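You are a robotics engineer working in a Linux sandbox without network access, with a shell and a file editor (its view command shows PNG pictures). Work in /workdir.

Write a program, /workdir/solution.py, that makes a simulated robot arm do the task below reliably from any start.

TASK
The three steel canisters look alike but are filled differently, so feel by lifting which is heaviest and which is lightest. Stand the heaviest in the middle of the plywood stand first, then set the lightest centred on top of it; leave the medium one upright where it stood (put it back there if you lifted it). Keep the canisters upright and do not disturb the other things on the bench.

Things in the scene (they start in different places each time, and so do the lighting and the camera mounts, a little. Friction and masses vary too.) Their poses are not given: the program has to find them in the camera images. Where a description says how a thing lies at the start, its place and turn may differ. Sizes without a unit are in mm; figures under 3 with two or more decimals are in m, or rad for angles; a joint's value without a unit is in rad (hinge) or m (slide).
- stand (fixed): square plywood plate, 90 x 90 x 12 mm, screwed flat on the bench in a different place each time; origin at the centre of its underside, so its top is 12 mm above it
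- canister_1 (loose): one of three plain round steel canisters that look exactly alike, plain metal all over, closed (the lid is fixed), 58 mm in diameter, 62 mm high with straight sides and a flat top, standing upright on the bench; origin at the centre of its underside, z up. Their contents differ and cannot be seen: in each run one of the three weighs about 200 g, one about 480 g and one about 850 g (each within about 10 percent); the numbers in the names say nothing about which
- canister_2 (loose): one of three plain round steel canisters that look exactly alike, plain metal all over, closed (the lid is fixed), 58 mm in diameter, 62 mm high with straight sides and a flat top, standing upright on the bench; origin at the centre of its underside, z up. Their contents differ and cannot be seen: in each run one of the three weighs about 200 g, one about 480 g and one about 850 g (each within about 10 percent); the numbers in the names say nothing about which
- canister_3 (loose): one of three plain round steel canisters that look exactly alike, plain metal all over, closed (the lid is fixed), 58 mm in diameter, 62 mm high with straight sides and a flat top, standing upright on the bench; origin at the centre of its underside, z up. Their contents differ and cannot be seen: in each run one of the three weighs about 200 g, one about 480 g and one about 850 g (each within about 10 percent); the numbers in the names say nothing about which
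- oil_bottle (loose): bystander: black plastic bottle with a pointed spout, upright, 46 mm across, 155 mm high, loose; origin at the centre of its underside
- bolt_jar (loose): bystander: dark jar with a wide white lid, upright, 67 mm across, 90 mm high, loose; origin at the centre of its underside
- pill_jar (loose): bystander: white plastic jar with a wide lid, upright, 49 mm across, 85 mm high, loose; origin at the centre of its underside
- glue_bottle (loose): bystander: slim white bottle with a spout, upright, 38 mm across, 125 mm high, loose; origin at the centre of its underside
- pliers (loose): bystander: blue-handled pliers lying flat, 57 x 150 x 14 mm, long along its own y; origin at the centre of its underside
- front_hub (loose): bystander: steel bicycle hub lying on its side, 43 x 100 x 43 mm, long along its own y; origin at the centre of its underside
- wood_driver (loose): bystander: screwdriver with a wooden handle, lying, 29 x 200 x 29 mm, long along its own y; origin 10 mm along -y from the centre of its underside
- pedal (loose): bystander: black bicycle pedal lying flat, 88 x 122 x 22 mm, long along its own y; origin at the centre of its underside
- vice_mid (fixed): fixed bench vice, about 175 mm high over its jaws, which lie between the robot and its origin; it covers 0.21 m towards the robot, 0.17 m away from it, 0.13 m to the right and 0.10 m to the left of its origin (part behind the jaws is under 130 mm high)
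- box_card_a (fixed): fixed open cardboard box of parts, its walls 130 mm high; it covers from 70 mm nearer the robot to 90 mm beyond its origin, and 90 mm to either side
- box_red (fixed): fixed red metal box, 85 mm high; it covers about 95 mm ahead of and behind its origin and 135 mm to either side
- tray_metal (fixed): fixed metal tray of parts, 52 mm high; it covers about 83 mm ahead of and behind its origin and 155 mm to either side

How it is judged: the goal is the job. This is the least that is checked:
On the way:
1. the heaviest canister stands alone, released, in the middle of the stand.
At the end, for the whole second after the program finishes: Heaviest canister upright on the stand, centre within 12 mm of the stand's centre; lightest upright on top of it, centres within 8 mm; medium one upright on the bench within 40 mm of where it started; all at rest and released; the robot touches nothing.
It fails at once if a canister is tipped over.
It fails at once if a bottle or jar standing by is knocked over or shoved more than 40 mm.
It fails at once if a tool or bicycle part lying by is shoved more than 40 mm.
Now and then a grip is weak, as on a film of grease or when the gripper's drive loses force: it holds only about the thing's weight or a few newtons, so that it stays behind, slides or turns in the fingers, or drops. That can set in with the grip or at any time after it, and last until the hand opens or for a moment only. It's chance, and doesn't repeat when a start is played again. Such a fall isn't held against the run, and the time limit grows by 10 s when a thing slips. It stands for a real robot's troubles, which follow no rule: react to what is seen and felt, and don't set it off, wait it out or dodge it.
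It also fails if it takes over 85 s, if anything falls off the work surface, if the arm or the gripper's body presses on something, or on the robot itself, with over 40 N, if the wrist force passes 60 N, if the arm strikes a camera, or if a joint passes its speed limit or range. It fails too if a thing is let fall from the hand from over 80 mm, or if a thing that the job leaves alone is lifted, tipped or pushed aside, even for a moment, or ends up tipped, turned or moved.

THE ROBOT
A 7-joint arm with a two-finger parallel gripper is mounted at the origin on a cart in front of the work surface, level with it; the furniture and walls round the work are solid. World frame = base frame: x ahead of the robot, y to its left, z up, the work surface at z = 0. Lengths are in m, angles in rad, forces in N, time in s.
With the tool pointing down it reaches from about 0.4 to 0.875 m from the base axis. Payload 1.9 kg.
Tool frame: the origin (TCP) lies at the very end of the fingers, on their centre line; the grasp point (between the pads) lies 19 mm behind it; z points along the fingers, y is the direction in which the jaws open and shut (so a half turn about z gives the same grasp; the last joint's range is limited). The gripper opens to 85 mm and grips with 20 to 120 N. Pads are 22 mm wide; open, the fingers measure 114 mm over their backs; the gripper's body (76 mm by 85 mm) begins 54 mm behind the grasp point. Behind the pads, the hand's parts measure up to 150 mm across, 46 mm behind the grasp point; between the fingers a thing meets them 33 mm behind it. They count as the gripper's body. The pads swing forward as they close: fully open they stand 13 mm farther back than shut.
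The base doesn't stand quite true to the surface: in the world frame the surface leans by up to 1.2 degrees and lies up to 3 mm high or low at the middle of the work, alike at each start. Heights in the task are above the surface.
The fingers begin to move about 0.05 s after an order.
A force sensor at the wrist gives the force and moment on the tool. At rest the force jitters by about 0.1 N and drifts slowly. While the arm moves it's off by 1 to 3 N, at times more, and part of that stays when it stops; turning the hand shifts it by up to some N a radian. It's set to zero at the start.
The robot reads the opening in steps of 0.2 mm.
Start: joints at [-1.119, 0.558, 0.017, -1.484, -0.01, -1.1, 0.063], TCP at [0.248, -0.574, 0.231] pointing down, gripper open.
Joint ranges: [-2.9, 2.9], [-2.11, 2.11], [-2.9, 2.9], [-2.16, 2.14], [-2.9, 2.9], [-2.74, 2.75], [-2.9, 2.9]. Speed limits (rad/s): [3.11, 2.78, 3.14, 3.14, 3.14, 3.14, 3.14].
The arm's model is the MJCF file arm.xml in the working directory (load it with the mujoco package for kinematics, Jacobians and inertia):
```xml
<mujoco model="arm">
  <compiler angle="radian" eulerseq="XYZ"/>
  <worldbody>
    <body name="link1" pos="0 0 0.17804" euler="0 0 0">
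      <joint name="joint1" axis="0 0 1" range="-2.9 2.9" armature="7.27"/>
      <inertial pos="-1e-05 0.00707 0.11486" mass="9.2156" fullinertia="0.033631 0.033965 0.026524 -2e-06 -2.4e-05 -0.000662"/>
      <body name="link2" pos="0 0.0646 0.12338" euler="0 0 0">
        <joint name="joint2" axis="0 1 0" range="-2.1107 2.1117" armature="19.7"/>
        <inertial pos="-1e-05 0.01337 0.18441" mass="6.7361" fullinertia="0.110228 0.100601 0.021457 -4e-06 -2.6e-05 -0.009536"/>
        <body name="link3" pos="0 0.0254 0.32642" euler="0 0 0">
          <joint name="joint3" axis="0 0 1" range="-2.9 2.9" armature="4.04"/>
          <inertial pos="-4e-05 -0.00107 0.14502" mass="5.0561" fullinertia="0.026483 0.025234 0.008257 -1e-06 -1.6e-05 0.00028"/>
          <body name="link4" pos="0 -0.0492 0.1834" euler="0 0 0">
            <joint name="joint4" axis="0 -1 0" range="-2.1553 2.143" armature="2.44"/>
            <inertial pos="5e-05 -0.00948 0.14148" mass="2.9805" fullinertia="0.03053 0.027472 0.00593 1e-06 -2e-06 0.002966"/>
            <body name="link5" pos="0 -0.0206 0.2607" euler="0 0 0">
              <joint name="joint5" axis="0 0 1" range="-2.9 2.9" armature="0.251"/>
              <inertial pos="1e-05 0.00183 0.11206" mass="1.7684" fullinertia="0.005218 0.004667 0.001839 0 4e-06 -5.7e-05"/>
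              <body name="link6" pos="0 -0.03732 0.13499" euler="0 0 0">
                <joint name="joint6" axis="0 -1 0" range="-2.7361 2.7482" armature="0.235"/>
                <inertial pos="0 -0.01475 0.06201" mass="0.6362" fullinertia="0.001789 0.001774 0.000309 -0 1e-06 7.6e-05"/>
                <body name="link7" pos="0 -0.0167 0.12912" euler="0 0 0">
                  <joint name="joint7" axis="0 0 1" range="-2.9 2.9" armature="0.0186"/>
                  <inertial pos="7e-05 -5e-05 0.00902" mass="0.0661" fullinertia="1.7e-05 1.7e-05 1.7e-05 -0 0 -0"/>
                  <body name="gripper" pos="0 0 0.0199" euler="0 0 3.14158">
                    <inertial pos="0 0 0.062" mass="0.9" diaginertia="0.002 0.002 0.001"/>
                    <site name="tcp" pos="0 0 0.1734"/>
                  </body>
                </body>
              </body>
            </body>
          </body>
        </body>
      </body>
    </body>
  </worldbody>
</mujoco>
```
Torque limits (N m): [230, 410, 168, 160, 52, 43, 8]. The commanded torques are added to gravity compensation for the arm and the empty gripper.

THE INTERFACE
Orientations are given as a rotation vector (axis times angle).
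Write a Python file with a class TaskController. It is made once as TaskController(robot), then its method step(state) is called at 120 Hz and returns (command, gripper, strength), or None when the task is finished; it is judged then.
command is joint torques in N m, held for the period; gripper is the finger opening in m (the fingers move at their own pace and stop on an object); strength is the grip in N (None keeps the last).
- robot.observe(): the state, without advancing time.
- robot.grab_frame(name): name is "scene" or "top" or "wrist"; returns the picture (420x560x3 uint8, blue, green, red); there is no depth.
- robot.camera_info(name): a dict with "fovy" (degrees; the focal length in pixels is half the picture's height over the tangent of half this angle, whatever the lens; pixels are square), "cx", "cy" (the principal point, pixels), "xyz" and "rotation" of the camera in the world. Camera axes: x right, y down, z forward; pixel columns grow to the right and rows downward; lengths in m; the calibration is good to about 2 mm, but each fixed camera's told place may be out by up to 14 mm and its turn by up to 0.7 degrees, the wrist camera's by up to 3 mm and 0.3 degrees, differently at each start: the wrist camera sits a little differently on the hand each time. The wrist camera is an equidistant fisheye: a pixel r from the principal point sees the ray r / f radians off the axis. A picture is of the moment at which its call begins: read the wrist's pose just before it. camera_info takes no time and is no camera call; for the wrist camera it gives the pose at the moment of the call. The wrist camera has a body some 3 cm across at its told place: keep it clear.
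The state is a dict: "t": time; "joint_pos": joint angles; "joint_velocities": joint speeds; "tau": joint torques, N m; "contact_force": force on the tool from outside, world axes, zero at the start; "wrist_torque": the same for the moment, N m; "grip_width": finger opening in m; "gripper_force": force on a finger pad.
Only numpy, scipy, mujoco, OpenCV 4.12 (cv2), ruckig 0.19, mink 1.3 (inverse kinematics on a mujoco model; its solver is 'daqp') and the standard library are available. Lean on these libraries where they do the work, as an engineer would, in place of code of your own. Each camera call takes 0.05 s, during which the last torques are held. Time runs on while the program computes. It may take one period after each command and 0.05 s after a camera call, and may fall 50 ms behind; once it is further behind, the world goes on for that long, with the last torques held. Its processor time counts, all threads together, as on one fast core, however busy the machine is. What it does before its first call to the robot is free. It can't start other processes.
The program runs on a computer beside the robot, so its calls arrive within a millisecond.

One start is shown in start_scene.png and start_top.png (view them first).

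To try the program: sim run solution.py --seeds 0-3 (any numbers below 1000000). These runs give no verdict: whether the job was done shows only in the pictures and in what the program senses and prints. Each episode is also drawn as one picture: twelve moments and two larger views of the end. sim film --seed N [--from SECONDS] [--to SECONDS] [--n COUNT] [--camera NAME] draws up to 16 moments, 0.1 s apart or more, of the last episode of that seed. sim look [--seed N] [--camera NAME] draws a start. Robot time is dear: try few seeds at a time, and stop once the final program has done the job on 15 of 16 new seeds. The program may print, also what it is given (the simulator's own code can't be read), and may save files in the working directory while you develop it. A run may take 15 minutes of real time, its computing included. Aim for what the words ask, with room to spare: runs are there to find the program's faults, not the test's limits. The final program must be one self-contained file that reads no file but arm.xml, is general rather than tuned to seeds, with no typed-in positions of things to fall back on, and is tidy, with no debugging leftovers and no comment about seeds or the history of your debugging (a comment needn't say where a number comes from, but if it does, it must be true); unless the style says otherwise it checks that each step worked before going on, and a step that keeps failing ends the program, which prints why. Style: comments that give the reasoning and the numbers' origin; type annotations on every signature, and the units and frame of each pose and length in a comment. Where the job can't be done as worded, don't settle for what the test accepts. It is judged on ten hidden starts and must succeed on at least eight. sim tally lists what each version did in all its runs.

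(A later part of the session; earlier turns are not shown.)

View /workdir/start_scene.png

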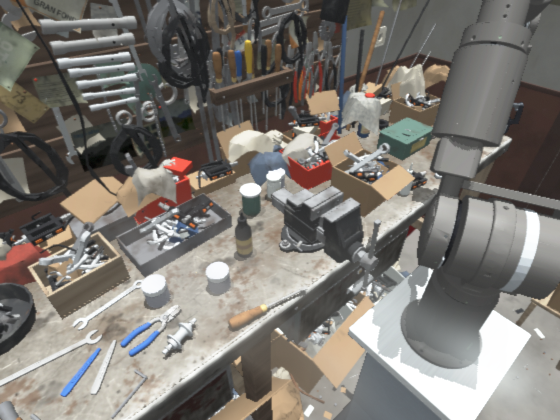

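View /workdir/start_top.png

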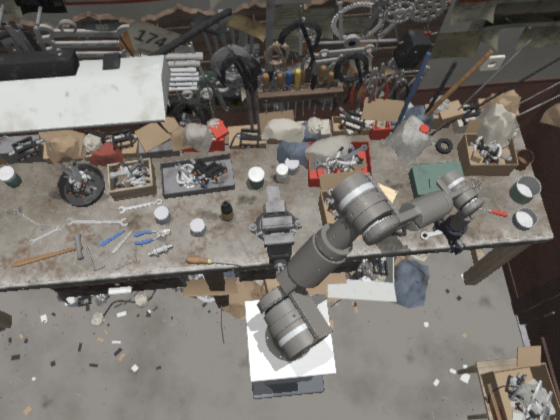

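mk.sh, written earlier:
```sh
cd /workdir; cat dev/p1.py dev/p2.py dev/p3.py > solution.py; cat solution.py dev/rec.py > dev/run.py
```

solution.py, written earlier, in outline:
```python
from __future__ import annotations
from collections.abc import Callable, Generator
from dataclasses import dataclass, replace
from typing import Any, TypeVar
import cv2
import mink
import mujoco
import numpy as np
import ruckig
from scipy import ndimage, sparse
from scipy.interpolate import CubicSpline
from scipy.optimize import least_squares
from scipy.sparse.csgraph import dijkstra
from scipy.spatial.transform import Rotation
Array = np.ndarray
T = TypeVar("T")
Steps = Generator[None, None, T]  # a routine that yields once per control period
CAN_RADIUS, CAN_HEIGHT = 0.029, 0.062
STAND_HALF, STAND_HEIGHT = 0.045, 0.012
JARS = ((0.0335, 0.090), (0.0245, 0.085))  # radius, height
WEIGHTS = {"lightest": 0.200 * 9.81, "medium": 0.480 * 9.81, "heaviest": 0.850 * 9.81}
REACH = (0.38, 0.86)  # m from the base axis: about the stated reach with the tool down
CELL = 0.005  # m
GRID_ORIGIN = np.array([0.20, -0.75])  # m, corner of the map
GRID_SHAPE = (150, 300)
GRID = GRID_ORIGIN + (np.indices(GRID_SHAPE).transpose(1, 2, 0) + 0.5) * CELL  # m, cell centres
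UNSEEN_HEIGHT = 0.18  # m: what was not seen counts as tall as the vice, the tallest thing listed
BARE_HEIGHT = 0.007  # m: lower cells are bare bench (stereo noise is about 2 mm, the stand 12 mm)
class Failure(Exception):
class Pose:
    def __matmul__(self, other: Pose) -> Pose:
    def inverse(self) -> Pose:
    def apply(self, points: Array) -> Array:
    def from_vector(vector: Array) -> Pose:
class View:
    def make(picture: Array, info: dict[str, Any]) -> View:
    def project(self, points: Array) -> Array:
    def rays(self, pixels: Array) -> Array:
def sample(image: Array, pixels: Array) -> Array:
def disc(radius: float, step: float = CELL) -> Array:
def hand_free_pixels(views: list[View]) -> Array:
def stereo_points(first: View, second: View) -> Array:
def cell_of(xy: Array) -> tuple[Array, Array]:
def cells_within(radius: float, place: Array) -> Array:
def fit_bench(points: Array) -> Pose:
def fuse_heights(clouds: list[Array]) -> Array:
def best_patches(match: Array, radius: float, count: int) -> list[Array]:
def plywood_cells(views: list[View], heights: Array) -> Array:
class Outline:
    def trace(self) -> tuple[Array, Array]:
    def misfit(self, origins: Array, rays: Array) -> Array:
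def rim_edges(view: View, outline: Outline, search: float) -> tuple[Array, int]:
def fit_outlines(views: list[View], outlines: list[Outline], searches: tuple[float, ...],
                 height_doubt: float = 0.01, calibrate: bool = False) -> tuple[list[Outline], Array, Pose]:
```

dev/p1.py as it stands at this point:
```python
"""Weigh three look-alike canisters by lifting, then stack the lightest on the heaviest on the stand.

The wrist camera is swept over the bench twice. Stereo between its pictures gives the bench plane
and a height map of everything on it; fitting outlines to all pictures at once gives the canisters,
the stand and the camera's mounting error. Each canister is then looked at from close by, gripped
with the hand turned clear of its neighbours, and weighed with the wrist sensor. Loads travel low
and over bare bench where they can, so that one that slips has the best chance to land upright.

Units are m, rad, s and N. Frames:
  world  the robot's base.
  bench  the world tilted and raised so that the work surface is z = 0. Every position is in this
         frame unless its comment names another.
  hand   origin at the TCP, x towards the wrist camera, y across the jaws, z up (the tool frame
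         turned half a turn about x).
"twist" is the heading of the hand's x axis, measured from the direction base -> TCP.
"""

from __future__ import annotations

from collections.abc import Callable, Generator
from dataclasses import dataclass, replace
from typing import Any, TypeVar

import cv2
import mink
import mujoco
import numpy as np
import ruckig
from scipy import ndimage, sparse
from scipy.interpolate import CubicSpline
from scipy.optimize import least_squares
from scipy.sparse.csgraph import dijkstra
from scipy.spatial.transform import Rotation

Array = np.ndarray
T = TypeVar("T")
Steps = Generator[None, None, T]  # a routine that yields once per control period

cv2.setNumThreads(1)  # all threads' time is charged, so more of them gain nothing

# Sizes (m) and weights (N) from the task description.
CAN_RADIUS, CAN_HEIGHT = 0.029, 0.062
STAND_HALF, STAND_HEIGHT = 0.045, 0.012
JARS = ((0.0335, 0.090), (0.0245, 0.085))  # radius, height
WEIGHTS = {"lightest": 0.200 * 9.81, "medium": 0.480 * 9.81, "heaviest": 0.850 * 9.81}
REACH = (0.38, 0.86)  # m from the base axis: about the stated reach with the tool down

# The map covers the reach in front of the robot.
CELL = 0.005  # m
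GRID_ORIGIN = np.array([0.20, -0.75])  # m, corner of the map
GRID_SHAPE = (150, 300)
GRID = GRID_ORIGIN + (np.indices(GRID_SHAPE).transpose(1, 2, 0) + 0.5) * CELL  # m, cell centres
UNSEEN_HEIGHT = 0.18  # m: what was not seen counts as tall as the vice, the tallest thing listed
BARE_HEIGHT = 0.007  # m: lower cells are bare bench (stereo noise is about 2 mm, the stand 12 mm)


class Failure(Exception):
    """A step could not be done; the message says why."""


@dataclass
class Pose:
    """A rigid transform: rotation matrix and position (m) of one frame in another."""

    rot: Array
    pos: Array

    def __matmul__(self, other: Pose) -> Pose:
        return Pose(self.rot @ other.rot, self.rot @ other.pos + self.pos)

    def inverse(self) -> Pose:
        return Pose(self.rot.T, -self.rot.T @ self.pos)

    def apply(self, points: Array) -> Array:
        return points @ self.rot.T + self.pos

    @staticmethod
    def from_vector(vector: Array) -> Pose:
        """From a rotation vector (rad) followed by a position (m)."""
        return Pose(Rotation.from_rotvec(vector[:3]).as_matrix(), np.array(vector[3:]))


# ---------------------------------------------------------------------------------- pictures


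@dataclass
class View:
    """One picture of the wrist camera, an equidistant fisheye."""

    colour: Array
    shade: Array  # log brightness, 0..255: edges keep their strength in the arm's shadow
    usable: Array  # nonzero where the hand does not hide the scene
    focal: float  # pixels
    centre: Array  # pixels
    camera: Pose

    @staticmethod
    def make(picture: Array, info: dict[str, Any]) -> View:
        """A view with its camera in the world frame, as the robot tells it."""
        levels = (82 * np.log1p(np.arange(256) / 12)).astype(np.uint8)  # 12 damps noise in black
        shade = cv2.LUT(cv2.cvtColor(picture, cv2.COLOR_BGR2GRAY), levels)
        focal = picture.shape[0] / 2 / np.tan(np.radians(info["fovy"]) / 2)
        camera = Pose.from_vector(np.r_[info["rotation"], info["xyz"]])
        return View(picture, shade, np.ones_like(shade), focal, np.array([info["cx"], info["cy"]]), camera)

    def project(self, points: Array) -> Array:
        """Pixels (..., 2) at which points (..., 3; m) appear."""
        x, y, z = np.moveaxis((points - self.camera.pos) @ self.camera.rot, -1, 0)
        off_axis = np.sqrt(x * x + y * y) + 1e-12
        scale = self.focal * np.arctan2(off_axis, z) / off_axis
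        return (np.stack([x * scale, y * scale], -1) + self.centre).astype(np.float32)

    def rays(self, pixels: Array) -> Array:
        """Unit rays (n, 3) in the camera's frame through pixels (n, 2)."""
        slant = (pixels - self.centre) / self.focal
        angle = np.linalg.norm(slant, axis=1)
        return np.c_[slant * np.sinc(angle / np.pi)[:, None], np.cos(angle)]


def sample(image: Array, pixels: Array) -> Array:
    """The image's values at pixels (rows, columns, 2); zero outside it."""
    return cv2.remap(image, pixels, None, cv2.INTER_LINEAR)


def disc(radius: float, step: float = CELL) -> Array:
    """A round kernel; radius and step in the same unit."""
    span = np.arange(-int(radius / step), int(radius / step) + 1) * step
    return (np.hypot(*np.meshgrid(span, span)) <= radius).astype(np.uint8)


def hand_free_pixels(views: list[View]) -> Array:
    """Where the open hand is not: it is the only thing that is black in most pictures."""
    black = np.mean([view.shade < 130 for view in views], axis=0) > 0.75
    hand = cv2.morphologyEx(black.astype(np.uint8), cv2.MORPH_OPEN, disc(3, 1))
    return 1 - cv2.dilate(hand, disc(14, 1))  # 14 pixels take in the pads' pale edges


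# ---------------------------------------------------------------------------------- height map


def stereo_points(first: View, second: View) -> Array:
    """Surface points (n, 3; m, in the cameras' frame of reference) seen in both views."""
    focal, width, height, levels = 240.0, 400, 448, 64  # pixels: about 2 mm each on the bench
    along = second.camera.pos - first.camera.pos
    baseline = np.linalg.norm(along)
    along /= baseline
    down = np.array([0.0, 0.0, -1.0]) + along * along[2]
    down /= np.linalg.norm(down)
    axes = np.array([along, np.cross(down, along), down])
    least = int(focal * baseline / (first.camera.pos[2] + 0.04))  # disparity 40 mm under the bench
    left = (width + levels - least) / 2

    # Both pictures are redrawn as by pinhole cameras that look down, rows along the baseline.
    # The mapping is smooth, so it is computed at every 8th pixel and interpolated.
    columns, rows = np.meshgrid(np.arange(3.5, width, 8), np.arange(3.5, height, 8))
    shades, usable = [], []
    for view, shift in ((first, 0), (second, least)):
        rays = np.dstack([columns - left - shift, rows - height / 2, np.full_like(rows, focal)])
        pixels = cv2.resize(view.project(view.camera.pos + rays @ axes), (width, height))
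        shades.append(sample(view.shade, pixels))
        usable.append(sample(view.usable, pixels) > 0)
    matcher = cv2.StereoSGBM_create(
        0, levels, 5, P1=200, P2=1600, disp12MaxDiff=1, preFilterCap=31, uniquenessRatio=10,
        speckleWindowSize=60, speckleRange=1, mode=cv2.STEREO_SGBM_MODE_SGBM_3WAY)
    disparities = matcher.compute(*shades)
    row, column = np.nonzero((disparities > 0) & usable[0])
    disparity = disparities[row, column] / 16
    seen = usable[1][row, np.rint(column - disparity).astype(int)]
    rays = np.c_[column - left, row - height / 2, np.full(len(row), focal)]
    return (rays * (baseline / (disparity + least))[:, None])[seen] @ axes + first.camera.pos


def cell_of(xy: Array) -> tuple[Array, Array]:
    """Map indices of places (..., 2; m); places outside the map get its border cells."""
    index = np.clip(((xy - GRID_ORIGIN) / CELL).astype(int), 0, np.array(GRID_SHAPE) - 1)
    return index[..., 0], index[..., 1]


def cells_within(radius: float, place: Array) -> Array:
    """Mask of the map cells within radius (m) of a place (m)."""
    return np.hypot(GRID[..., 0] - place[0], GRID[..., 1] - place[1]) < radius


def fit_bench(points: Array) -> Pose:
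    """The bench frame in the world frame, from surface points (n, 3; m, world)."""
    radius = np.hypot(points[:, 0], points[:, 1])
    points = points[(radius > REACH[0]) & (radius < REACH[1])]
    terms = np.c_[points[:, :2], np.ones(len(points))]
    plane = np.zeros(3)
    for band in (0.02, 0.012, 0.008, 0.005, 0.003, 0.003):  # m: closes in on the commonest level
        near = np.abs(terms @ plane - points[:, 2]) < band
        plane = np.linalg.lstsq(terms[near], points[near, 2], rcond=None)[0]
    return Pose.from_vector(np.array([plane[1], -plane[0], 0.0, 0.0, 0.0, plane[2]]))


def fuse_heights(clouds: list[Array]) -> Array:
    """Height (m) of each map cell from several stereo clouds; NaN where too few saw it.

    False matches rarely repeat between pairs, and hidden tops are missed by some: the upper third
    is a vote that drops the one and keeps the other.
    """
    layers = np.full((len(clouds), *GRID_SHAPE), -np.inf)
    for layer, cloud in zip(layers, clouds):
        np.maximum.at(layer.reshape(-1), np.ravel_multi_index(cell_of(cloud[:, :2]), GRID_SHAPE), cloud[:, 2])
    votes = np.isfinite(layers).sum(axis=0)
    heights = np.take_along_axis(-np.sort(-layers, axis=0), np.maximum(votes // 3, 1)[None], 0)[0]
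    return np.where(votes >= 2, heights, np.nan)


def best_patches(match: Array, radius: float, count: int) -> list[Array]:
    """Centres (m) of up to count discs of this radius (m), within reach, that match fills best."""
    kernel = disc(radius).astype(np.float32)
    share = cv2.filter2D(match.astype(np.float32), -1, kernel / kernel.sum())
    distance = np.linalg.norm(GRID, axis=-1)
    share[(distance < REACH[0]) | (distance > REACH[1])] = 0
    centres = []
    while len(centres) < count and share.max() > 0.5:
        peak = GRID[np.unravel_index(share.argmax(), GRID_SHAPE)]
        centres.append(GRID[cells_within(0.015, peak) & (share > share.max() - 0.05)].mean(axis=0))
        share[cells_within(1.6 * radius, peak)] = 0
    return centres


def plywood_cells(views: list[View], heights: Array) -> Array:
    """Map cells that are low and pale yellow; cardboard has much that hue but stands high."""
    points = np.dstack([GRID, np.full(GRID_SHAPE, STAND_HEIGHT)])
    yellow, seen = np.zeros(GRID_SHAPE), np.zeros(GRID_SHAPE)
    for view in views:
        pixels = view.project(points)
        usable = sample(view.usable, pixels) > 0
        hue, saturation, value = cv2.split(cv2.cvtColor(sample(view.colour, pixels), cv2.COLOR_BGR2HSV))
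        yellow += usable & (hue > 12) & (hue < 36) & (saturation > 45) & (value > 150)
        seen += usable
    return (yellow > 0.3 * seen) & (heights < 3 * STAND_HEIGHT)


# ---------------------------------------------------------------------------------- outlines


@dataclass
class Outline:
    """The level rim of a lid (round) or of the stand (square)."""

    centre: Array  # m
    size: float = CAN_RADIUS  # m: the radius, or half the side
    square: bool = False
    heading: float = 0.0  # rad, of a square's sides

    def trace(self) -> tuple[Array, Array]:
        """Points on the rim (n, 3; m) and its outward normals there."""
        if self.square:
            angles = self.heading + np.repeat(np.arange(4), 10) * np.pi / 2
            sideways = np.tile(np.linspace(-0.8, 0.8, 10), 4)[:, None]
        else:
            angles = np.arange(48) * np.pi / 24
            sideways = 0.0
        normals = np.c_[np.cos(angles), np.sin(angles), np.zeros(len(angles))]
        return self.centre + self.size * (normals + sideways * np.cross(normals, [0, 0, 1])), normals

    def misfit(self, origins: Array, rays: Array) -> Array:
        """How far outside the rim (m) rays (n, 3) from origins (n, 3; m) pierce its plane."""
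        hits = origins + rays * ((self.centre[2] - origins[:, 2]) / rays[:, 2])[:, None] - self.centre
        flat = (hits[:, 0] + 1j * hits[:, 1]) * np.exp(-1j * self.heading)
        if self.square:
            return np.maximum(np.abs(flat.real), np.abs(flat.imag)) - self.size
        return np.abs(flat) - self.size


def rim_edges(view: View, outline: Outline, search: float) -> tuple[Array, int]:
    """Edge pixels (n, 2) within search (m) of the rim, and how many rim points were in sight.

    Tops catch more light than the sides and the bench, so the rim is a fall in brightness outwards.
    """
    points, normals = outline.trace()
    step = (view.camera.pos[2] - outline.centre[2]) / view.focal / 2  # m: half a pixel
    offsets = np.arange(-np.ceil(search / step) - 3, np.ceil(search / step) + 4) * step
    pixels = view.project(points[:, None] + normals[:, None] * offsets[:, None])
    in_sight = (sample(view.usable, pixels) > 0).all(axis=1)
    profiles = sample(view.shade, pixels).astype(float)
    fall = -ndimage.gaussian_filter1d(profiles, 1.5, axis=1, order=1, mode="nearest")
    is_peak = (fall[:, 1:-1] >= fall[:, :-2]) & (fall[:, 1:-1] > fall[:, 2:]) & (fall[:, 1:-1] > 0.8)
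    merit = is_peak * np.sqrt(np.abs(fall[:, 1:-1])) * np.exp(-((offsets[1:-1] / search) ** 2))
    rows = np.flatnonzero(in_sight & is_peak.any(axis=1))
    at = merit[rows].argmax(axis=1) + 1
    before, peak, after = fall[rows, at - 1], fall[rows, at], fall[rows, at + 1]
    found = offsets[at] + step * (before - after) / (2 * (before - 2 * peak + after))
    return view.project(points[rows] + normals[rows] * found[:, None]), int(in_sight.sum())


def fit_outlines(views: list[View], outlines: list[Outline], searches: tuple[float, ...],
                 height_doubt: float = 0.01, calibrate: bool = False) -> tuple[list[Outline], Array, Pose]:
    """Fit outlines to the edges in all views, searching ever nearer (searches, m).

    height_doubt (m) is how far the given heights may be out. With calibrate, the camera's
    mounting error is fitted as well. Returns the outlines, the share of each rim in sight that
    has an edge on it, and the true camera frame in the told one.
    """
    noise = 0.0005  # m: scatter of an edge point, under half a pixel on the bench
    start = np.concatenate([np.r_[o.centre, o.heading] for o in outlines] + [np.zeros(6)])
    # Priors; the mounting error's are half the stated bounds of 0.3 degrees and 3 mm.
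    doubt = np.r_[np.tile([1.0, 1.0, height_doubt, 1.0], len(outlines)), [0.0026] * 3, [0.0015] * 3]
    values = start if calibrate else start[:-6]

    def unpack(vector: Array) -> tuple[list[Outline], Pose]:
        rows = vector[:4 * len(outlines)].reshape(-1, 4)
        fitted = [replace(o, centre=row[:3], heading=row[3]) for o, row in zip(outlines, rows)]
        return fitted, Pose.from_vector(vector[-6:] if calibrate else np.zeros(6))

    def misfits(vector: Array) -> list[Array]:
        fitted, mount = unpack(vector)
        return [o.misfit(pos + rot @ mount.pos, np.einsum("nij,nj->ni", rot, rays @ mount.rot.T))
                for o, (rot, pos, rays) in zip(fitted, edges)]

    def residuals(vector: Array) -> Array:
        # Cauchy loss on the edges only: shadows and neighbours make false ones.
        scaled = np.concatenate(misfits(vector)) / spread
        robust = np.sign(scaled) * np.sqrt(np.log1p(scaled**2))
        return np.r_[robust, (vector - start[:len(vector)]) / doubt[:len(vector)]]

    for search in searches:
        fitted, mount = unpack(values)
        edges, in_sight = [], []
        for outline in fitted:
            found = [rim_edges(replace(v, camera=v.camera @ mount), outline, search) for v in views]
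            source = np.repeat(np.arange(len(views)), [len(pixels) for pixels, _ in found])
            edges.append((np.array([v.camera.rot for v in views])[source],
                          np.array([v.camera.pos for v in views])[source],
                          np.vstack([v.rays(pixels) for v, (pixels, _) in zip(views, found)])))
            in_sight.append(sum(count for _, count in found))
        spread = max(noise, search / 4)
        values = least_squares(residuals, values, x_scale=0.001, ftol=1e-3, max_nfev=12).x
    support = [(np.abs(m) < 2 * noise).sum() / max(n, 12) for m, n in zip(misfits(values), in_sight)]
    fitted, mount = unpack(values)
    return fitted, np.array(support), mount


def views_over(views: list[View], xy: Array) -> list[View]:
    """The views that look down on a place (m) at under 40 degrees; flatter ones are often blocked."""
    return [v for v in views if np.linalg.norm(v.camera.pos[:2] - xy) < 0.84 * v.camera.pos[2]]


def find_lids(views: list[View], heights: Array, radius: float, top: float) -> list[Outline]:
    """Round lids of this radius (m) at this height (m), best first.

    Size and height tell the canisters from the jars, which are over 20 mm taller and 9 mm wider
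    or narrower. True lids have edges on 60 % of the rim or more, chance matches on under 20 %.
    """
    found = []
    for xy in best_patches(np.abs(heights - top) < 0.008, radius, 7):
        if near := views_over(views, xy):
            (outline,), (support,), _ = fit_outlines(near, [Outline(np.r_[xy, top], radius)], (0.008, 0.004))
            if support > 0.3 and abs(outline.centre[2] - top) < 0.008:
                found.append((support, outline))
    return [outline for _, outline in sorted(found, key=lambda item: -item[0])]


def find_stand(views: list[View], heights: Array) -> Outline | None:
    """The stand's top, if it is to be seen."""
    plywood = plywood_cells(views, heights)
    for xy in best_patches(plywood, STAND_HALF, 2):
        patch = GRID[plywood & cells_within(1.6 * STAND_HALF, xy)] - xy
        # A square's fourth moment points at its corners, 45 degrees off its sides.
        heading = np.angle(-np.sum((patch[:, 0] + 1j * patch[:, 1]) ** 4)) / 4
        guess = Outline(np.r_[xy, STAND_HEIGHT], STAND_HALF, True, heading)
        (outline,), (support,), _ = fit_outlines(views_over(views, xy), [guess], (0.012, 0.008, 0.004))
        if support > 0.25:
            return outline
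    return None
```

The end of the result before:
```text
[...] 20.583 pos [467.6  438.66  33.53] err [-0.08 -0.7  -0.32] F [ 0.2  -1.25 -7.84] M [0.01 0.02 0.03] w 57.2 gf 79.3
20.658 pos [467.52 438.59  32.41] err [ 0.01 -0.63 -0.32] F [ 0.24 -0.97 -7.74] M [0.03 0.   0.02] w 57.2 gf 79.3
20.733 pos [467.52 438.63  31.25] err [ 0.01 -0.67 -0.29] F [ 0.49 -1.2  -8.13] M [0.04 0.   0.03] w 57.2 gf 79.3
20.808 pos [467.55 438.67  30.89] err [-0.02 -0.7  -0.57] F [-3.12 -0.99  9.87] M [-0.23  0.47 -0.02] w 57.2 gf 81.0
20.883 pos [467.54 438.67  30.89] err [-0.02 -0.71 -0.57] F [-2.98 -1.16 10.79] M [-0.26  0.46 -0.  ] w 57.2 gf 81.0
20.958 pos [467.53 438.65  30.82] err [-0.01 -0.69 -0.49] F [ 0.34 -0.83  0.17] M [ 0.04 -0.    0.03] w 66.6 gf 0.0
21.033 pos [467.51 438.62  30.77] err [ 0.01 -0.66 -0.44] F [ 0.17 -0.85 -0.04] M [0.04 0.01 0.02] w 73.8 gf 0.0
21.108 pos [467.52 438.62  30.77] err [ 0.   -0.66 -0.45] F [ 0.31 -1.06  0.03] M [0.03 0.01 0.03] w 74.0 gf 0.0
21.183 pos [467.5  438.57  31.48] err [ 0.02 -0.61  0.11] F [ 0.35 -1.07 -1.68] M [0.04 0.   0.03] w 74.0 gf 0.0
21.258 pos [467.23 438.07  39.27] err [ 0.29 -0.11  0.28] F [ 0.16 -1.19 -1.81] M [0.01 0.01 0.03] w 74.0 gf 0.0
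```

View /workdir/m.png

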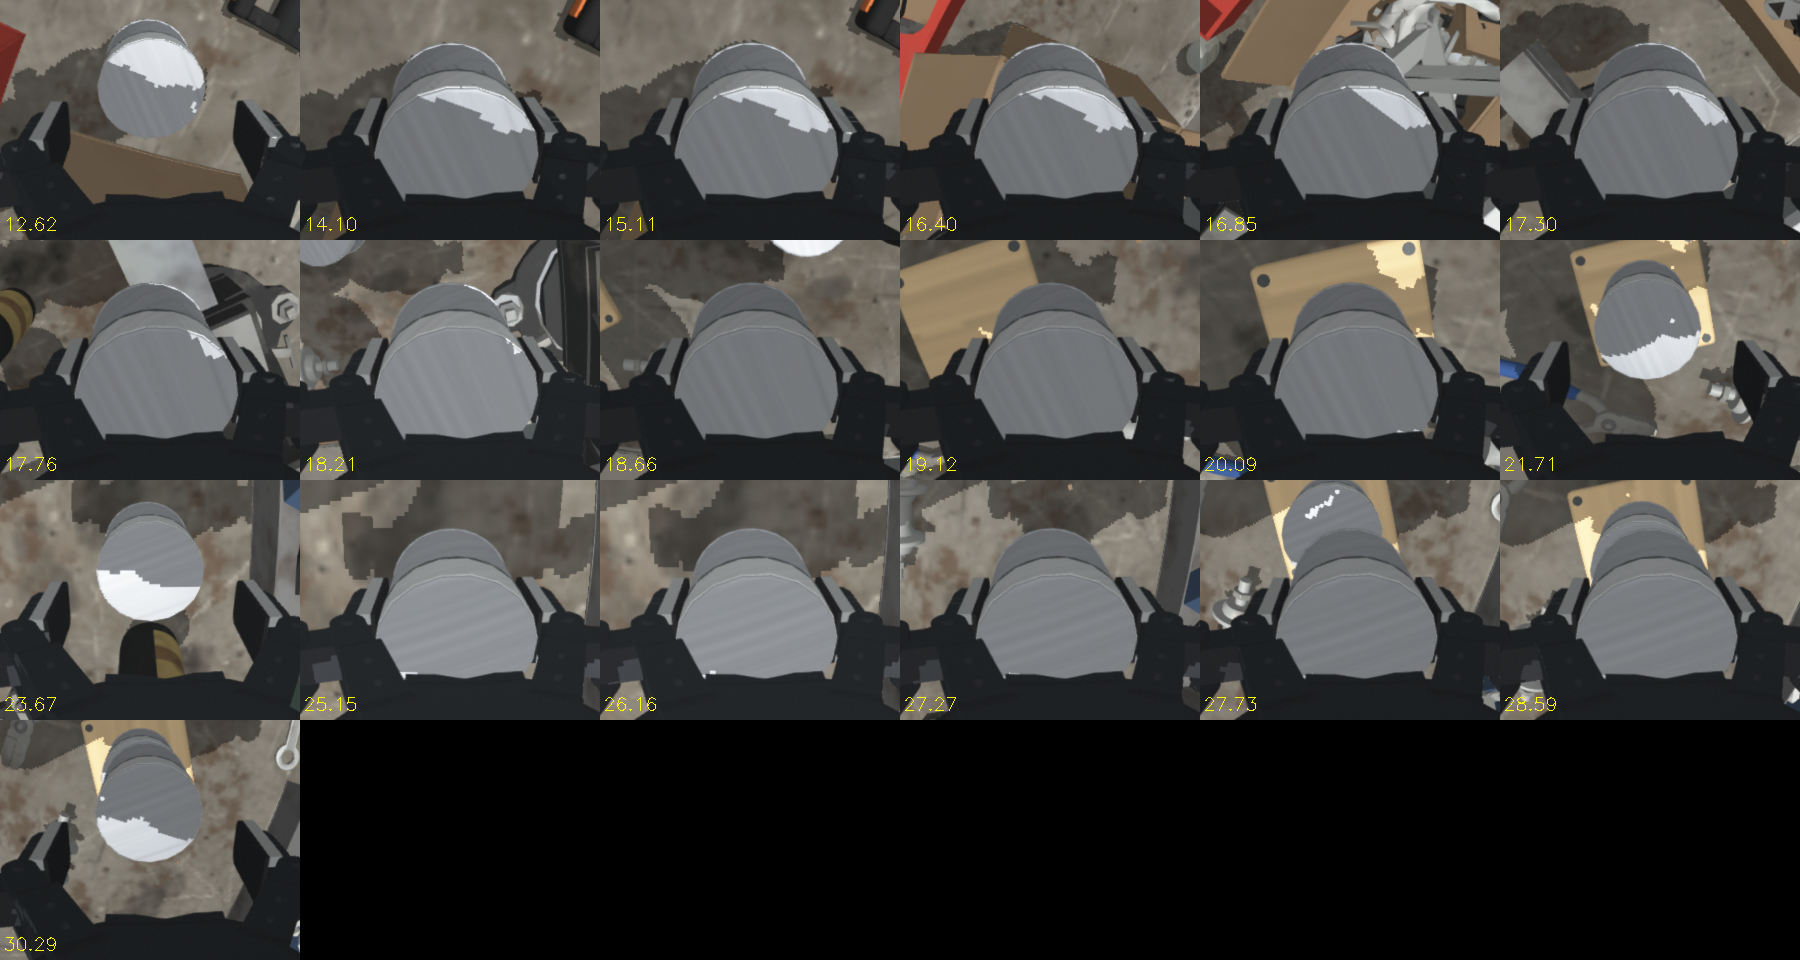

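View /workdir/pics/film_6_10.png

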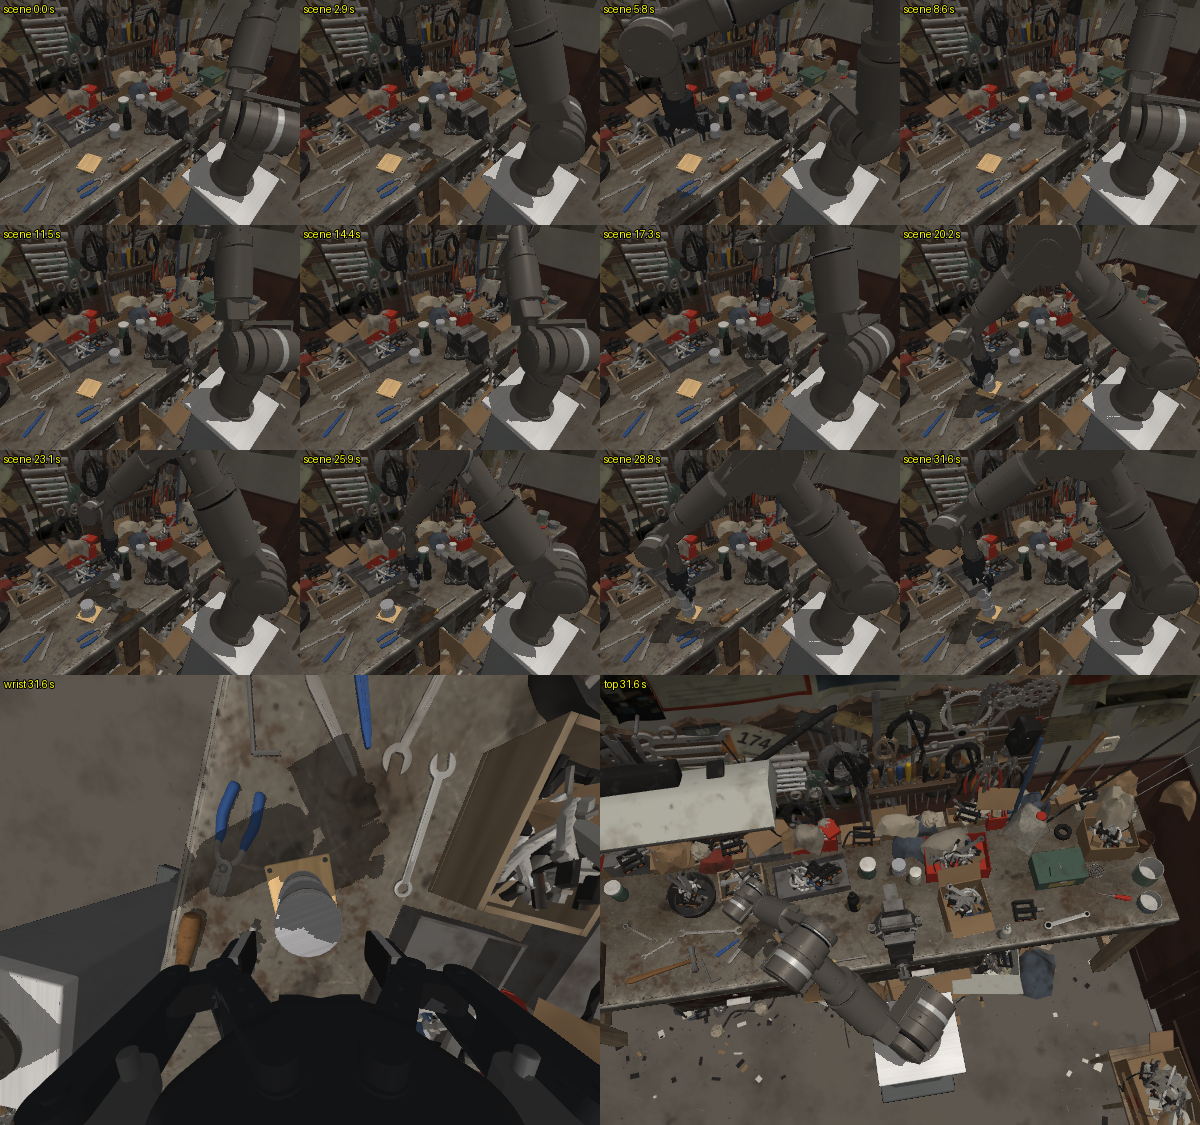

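```bash
cd /workdir; python3 - <<'EOF'
s=open('dev/p1.py').read()
a=s.index("def rim_edges"); b=s.index("def fit_outlines")
s=s[:a]+'''def rim_edges(view: View, outline: Outline, search: float) -> tuple[Array, int]:
    """Edge pixels (n, 2) within search (m) of the rim, and how many rim points were in sight.

    Only the part of the rim that stands against the background is used: where the camera sees
    the wall under it, the rim is faint in shadow and a lid's skirt can pass for it.
    """
    points, normals = outline.trace()
    step = (view.camera.pos[2] - outline.centre[2]) / view.focal / 2  # m: half a pixel
    offsets = np.arange(-np.ceil(search / step) - 3, np.ceil(search / step) + 4) * step
    pixels = view.project(points[:, None] + normals[:, None] * offsets[:, None])
    in_sight = (sample(view.usable, pixels) > 0).all(axis=1) & (np.sum(normals * (view.camera.pos - points), axis=1) < 0)
    profiles = LOG_LEVELS[sample(view.colour, pixels)]
    slope = np.linalg.norm(ndimage.gaussian_filter1d(profiles, 1.5, axis=1, order=1, mode="nearest"), axis=2)
    is_peak = (slope[:, 1:-1] >= slope[:, :-2]) & (slope[:, 1:-1] > slope[:, 2:]) & (slope[:, 1:-1] > 2.0)
    merit = is_peak * slope[:, 1:-1] * np.exp(-((offsets[1:-1] / search) ** 2))
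    rows = np.flatnonzero(in_sight & is_peak.any(axis=1))
    at = merit[rows].argmax(axis=1) + 1
    before, peak, after = slope[rows, at - 1], slope[rows, at], slope[rows, at + 1]
    found = offsets[at] + step * (before - after) / (2 * (before - 2 * peak + after))
    return view.project(points[rows] + normals[rows] * found[:, None]), int(in_sight.sum())


'''+s[b:]
s=s.replace('''        levels = (82 * np.log1p(np.arange(256) / 12)).astype(np.uint8)  # 12 damps noise in black
        shade = cv2.LUT(cv2.cvtColor(picture, cv2.COLOR_BGR2GRAY), levels)''','''        shade = cv2.LUT(cv2.cvtColor(picture, cv2.COLOR_BGR2GRAY), LOG_LEVELS.astype(np.uint8))''')
s=s.replace('''@dataclass
class View:''','''# Brightness on a log scale from 0 to 255, on which edges keep their strength in the arm's shadow;
# the 12 damps the noise in black.
LOG_LEVELS = 82 * np.log1p(np.arange(256) / 12)
BLACK = 138  # on that scale: over the hand's black, under steel in shadow


@dataclass
class View:''').replace("shade: Array  # log brightness, 0..255: edges keep their strength in the arm's shadow","shade: Array  # grey, on the log scale").replace("view.shade < 130","view.shade < BLACK")
s=s.replace("pictures\n\n\n# Bright","pictures\n\n# Bright")
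s+='''

def held_lid_level(view: View, hand: Pose) -> float:
    """A gauge (m, hand frame) that rises and falls with the lid of the canister in the hand.

    Two lines run up just inside the pads. In the picture they lie on steel as far as the lid and
    on the black fingers above it, whatever the light and the background.
    """
    levels = np.arange(0.01, 0.065, 0.00025)
    lines = np.array([[[0.0, side * (CAN_RADIUS - 0.002), level] for level in levels] for side in (-1, 1)])
    steel = sample(view.shade, view.project(hand.apply(lines))) > BLACK
    return float(levels[0] + 0.00025 * np.cumprod(steel, axis=1).sum(axis=1).mean())
'''
open('dev/p1.py','w').write(s)
EOF
sh dev/mk.sh; cat > dev/t3.py <<'EOF'
import sys,pickle,glob,time
sys.path.insert(0,'.')
import solution as S
from solution import *
np.set_printoptions(precision=4,suppress=True,linewidth=200)
o=S.fit_outlines
def fo(*a,**k):
    r=o(*a,**k); print('   fit',[x.centre for x in r[0]],r[0][0].size,r[1]); return r
S.fit_outlines=fo
D=pickle.load(open(glob.glob(f'data/{sys.argv[1]}*')[0],'rb'))
class R:
    def observe(s): return dict(t=0.,joint_pos=np.zeros(7))
c=TaskController(R())
F=D['frames']; V=[View.make(f['im'],f['ci']) for f in F]
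ts=np.array([f['t'] for f in F]); cuts=np.flatnonzero(np.diff(ts)>0.8)+1
cuts=list(cuts)+[len(F)]
c.read_survey([V[:cuts[0]],V[cuts[0]:cuts[1]]])
S.fit_outlines=o
a=c.arm
for f,v in list(zip(F,V))[cuts[1]:]:
    v.camera=a.bench.inverse()@v.camera@a.mount; h=a.hand(f['q'])
    if f['w']<.065: print('%.2f held %.1f'%(f['t'],held_lid_level(v,h)*1000))
    else:
        v.usable=c.usable
        for d in ([0,0],[.005,-.004]):
            g=h.pos+[*d,-LOOK_GAP]
            (t,),(s,),_=fit_outlines([v],[Outline(g)],(.008,.004,.002),.001); print('%.2f look'%f['t'],t.centre,h.inverse().apply(t.centre),s)
EOF
export OMP_NUM_THREADS=1; python3 dev/t3.py r005; python3 dev/t3.py e001
```

```text
   fit [array([ 0.5044, -0.4167,  0.0602])] 0.029 [0.7448]
   fit [array([0.5461, 0.2445, 0.061 ])] 0.029 [0.6371]
   fit [array([ 0.6829, -0.0406,  0.0606])] 0.029 [0.8125]
   fit [array([ 0.6539, -0.1875,  0.0616])] 0.029 [0.1342]
   fit [array([0.7016, 0.236 , 0.062 ])] 0.029 [0.2405]
   fit [array([0.656 , 0.3774, 0.056 ])] 0.029 [0.1849]
   fit [array([ 0.6226, -0.3676,  0.0621])] 0.029 [0.1389]
   fit [array([0.4659, 0.4369, 0.0108])] 0.045 [0.6791]
   fit [array([ 0.6851, -0.0418,  0.0594]), array([ 0.5055, -0.4187,  0.0593]), array([0.548 , 0.2445, 0.0592]), array([0.4674, 0.438 , 0.0079])] 0.029 [0.9971 0.9465 0.9353 0.9686]
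  0.0 s: [array([ 0.6851, -0.0418,  0.0594]), array([ 0.5055, -0.4187,  0.0593]), array([0.548 , 0.2445, 0.0592])] stand [0.4674 0.438  0.0079] [1.   0.95 0.94 0.97]
   fit [array([0.5369, 0.0039, 0.0875])] 0.0335 [0.1357]
   fit [array([0.6899, 0.0834, 0.088 ])] 0.0335 [0.7821]
   fit [array([ 0.7512, -0.1337,  0.0914])] 0.0335 [0.1705]
   fit [array([0.8308, 0.115 , 0.0919])] 0.0335 [0.1143]
   fit [array([ 0.6295, -0.1123,  0.0858])] 0.0335 [0.1582]
   fit [array([0.807 , 0.072 , 0.0909])] 0.0335 [0.3128]
   fit [array([ 0.672 , -0.3916,  0.0961])] 0.0335 [0.1535]
jar [0.6899 0.0834 0.088 ]
jar [0.807  0.072  0.0909]
   fit [array([0.5294, 0.0084, 0.0939])] 0.0245 [0.2605]
   fit [array([0.5672, 0.0091, 0.0929])] 0.0245 [0.1726]
   fit [array([ 0.6277, -0.1006,  0.0832])] 0.0245 [0.7468]
   fit [array([0.6839, 0.0769, 0.0934])] 0.0245 [0.1412]
   fit [array([ 0.7556, -0.1322,  0.0881])] 0.0245 [0.246]
   fit [array([0.8217, 0.1153, 0.0945])] 0.0245 [0.2847]
   fit [array([ 0.6213, -0.2366,  0.0843])] 0.0245 [0.1775]
jar [ 0.6277 -0.1006  0.0832]
12.62 look [ 0.5061 -0.4194  0.0605] [ 0.0012 -0.0008 -0.0279] 0.7419354838709677
12.62 look [ 0.5061 -0.4193  0.0605] [ 0.0012 -0.0008 -0.0279] 0.7741935483870968
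14.10 held 43.0
15.11 held 42.2
16.40 held 42.1
16.85 held 42.1
17.30 held 42.1
17.76 held 42.4
18.21 held 42.5
18.66 held 42.1
19.12 held 42.1
20.09 held 42.2
21.71 look [0.4684 0.4396 0.0734] [ 0.0012  0.0018 -0.0262] 0.8387096774193549
21.71 look [0.4684 0.4396 0.0734] [ 0.0012  0.0018 -0.0262] 0.8387096774193549
23.67 look [0.5479 0.2452 0.0607] [-0.0006 -0.0004 -0.0276] 0.967741935483871
23.67 look [0.5479 0.2452 0.0607] [-0.0005 -0.0004 -0.0276] 0.967741935483871
25.15 held 42.9
26.16 held 42.5
27.27 held 42.4
27.73 held 42.2
28.59 held 42.4
30.29 look [0.4708 0.4383 0.1344] [-0.0011  0.0001 -0.0273] 0.8064516129032258
30.29 look [0.4708 0.4383 0.1344] [-0.0011  0.0001 -0.0273] 0.8064516129032258
   fit [array([ 0.4536, -0.5414,  0.0591])] 0.029 [0.9929]
   fit [array([0.5151, 0.242 , 0.0603])] 0.029 [0.9906]
   fit [array([0.5286, 0.4624, 0.0602])] 0.029 [0.982]
   fit [array([ 0.6536, -0.1906,  0.0624])] 0.029 [0.1652]
   fit [array([0.7032, 0.2268, 0.0648])] 0.029 [0.1745]
   fit [array([ 0.6185, -0.3606,  0.0506])] 0.029 [0.1192]
   fit [array([0.6606, 0.3809, 0.057 ])] 0.029 [0.1405]
   fit [array([0.6173, 0.0594, 0.0087])] 0.045 [0.9368]
   fit [array([ 0.4547, -0.5433,  0.0587]), array([0.5169, 0.2424, 0.0587]), array([0.5307, 0.4636, 0.0589]), array([0.6195, 0.0591, 0.0075])] 0.029 [0.9929 0.9439 0.9943 0.8638]
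  0.0 s: [array([ 0.4547, -0.5433,  0.0587]), array([0.5169, 0.2424, 0.0587]), array([0.5307, 0.4636, 0.0589])] stand [0.6195 0.0591 0.0075] [0.99 0.94 0.99 0.86]
   fit [array([0.5653, 0.0104, 0.0786])] 0.0335 [0.2]
   fit [array([0.7291, 0.1142, 0.0873])] 0.0335 [1.]
   fit [array([ 0.753 , -0.1351,  0.096 ])] 0.0335 [0.1824]
   fit [array([0.7804, 0.0878, 0.086 ])] 0.0335 [0.218]
   fit [array([0.67  , 0.2512, 0.0897])] 0.0335 [0.1633]
jar [0.7291 0.1142 0.0873]
   fit [array([0.542 , 0.0078, 0.093 ])] 0.0245 [0.1333]
   fit [array([0.7216, 0.1127, 0.1022])] 0.0245 [0.1534]
   fit [array([ 0.7618, -0.1419,  0.0825])] 0.0245 [0.1534]
   fit [array([0.5713, 0.0085, 0.0899])] 0.0245 [0.1943]
   fit [array([ 0.605 , -0.0811,  0.0829])] 0.0245 [0.9159]
   fit [array([ 0.7371, -0.1052,  0.097 ])] 0.0245 [0.097]
   fit [array([0.7614, 0.1041, 0.0901])] 0.0245 [0.1863]
jar [ 0.605  -0.0811  0.0829]
Traceback (most recent call last):
  File "/workdir/dev/t3.py", line 22, in <module>
    if f['w']<.065: print('%.2f held %.1f'%(f['t'],held_lid_level(v,h)*1000))
       ~^^^^^
KeyError: 'w'
```

```bash
cd /workdir; cat > dev/t4.py <<'EOF'
import sys,pickle,glob,time
sys.path.insert(0,'.')
import solution as S
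from solution import *
np.set_printoptions(precision=1,suppress=True,linewidth=200)
D=pickle.load(open(glob.glob(f'data/{sys.argv[1]}*')[0],'rb'))
F=D['frames']; V=[View.make(f['im'],f['ci']) for f in F]
ts=np.array([f['t'] for f in F]); cuts=list(np.flatnonzero(np.diff(ts)>0.8)+1)+[len(F)]
sw=[V[:cuts[0]],V[cuts[0]:cuts[1]]]; V=sw[0]+sw[1]; print(cuts[:2])
u=hand_free_pixels(V)
for v in V: v.usable=u
clouds=[stereo_points(*p) for s in sw for p in zip(s,s[1:])]
bench=fit_bench(np.vstack([c[::20] for c in clouds])); inv=bench.inverse()
H=fuse_heights([inv.apply(c) for c in clouds])
for v in V: v.camera=inv@v.camera
O=find_lids(V,H,.029,.062)[:3]+[find_stand(V,H)]
def show(n,o,s,m): print(n,np.array([x.centre for x in o]).ravel()*1000,s*100,Rotation.from_matrix(m.rot).as_rotvec()*1000,m.pos*1000)
for se in ((.004,.002),(.004,.002,.002),(.004,.002,.002,.002,.002)): show(len(se),*fit_outlines(V,O,se,calibrate=True))
for dr in (-.0005,.0005): show(dr,*fit_outlines(V,[replace(o,size=o.size+dr) for o in O],(.004,.002,.002),calibrate=True))
for k in (.995,1.005): show(k,*fit_outlines([replace(v,focal=v.focal*k) for v in V],O,(.004,.002,.002),calibrate=True))
o,s,m=fit_outlines(V,O,(.004,.002,.002),calibrate=True)
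for v in V: v.camera=v.camera@m
for s_ in sw:
    cl=[stereo_points(*p) for p in zip(s_,s_[1:])]; b=fit_bench(np.vstack([c[::20] for c in cl])); print('plane',b.pos*1000,b.rot[2]*1000)
EOF
export OMP_NUM_THREADS=1; python3 dev/t4.py r005; python3 dev/t4.py e001
```

```text
[np.int64(15), np.int64(29)]
2 [ 685.1  -41.8   59.4  505.5 -418.7   59.3  548.   244.5   59.2  467.4  438.     7.9] [99.7 94.7 93.5 96.9] [2.1 2.5 0.9] [-0.  -1.3 -0.5]
3 [ 685.1  -41.8   59.4  505.5 -418.7   59.3  548.   244.5   59.2  467.4  438.1    7.9] [99.7 95.  93.3 96.5] [2.1 2.5 0.9] [-0.  -1.2 -0.5]
5 [ 685.   -41.8   59.4  505.5 -418.7   59.3  547.9  244.5   59.2  467.4  438.1    7.9] [99.7 95.  93.1 96.8] [2.2 2.6 0.9] [-0.1 -1.2 -0.5]
-0.0005 [ 685.2  -41.9   60.3  505.5 -418.7   60.5  548.   244.5   60.4  467.5  437.9    9.4] [97.3 95.6 90.6 97.9] [-1.   2.8  0.9] [-0.2 -2.5 -0.7]
0.0005 [ 685.   -41.8   58.4  505.5 -418.7   58.1  547.9  244.6   57.9  467.1  438.2    6.4] [100.   92.2  92.   83.2] [5.8 2.4 0.7] [ 0.   0.2 -0.2]
0.995 [ 684.9  -41.8   61.6  505.3 -418.7   61.4  547.9  244.5   61.   467.4  438.2    9.8] [99.7 94.4 92.4 94.1] [6.3 3.  0.7] [-0.3  1.   0.3]
1.005 [ 685.2  -41.8   57.1  505.6 -418.8   57.2  548.   244.6   57.3  467.5  437.9    5.8] [99.1 93.7 92.2 97.1] [-1.4  2.1  1.1] [ 0.1 -3.3 -1.2]
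plane [ 0.   0.  -1.2] [  -0.3   -1.6 1000. ]
plane [ 0.   0.  -4.6] [   5.6   -0.2 1000. ]
[np.int64(1), np.int64(14)]
2 [ 454.7 -543.3   58.7  516.9  242.4   58.7  530.7  463.6   58.9  619.5   59.1    7.5] [99.3 94.4 99.4 86.4] [4.  1.7 1.6] [-0.6 -0.6 -0.3]
3 [ 454.7 -543.2   58.7  516.9  242.4   58.7  530.7  463.6   58.9  619.5   59.1    7.4] [99.3 94.7 99.4 87.1] [4.3 1.7 1.6] [-0.6 -0.4 -0.2]
5 [ 454.7 -543.2   58.7  516.9  242.4   58.7  530.6  463.5   58.9  619.5   59.1    7.5] [99.3 94.  99.4 87.1] [4.4 1.8 1.6] [-0.6 -0.3 -0.2]
-0.0005 [ 450.  -537.7   62.7  511.5  239.8   62.9  525.2  458.7   63.   613.    58.4   11.9] [99.3 93.7 99.4 86.7] [2.8 1.7 1.6] [-0.5  5.6  1.8]
0.0005 [ 459.3 -548.7   54.7  522.1  244.9   54.5  536.   468.3   54.8  625.8   59.8    3. ] [99.3 94.  99.4 87.5] [5.8 1.8 1.8] [-0.7 -6.3 -2.2]
0.995 [ 455.8 -544.7   60.3  518.3  242.9   59.5  532.1  464.7   60.3  621.5   59.1    8.5] [99.3 94.4 99.4 85.7] [9.1 1.8 1.7] [-0.5  0.3  0.1]
1.005 [ 453.5 -541.8   57.2  515.4  241.7   57.9  529.2  462.3   57.5  617.4   59.     6.4] [99.3 92.6 99.4 86.4] [-0.8  1.8  1.7] [-0.6 -1.1 -0.5]
Traceback (most recent call last):
  File "/workdir/dev/t4.py", line 24, in <module>
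    cl=[stereo_points(*p) for p in zip(s_,s_[1:])]; b=fit_bench(np.vstack([c[::20] for c in cl])); print('plane',b.pos*1000,b.rot[2]*1000)
                                                                ~~~~~~~~~^^^^^^^^^^^^^^^^^^^^^^^
ValueError: need at least one array to concatenate
```

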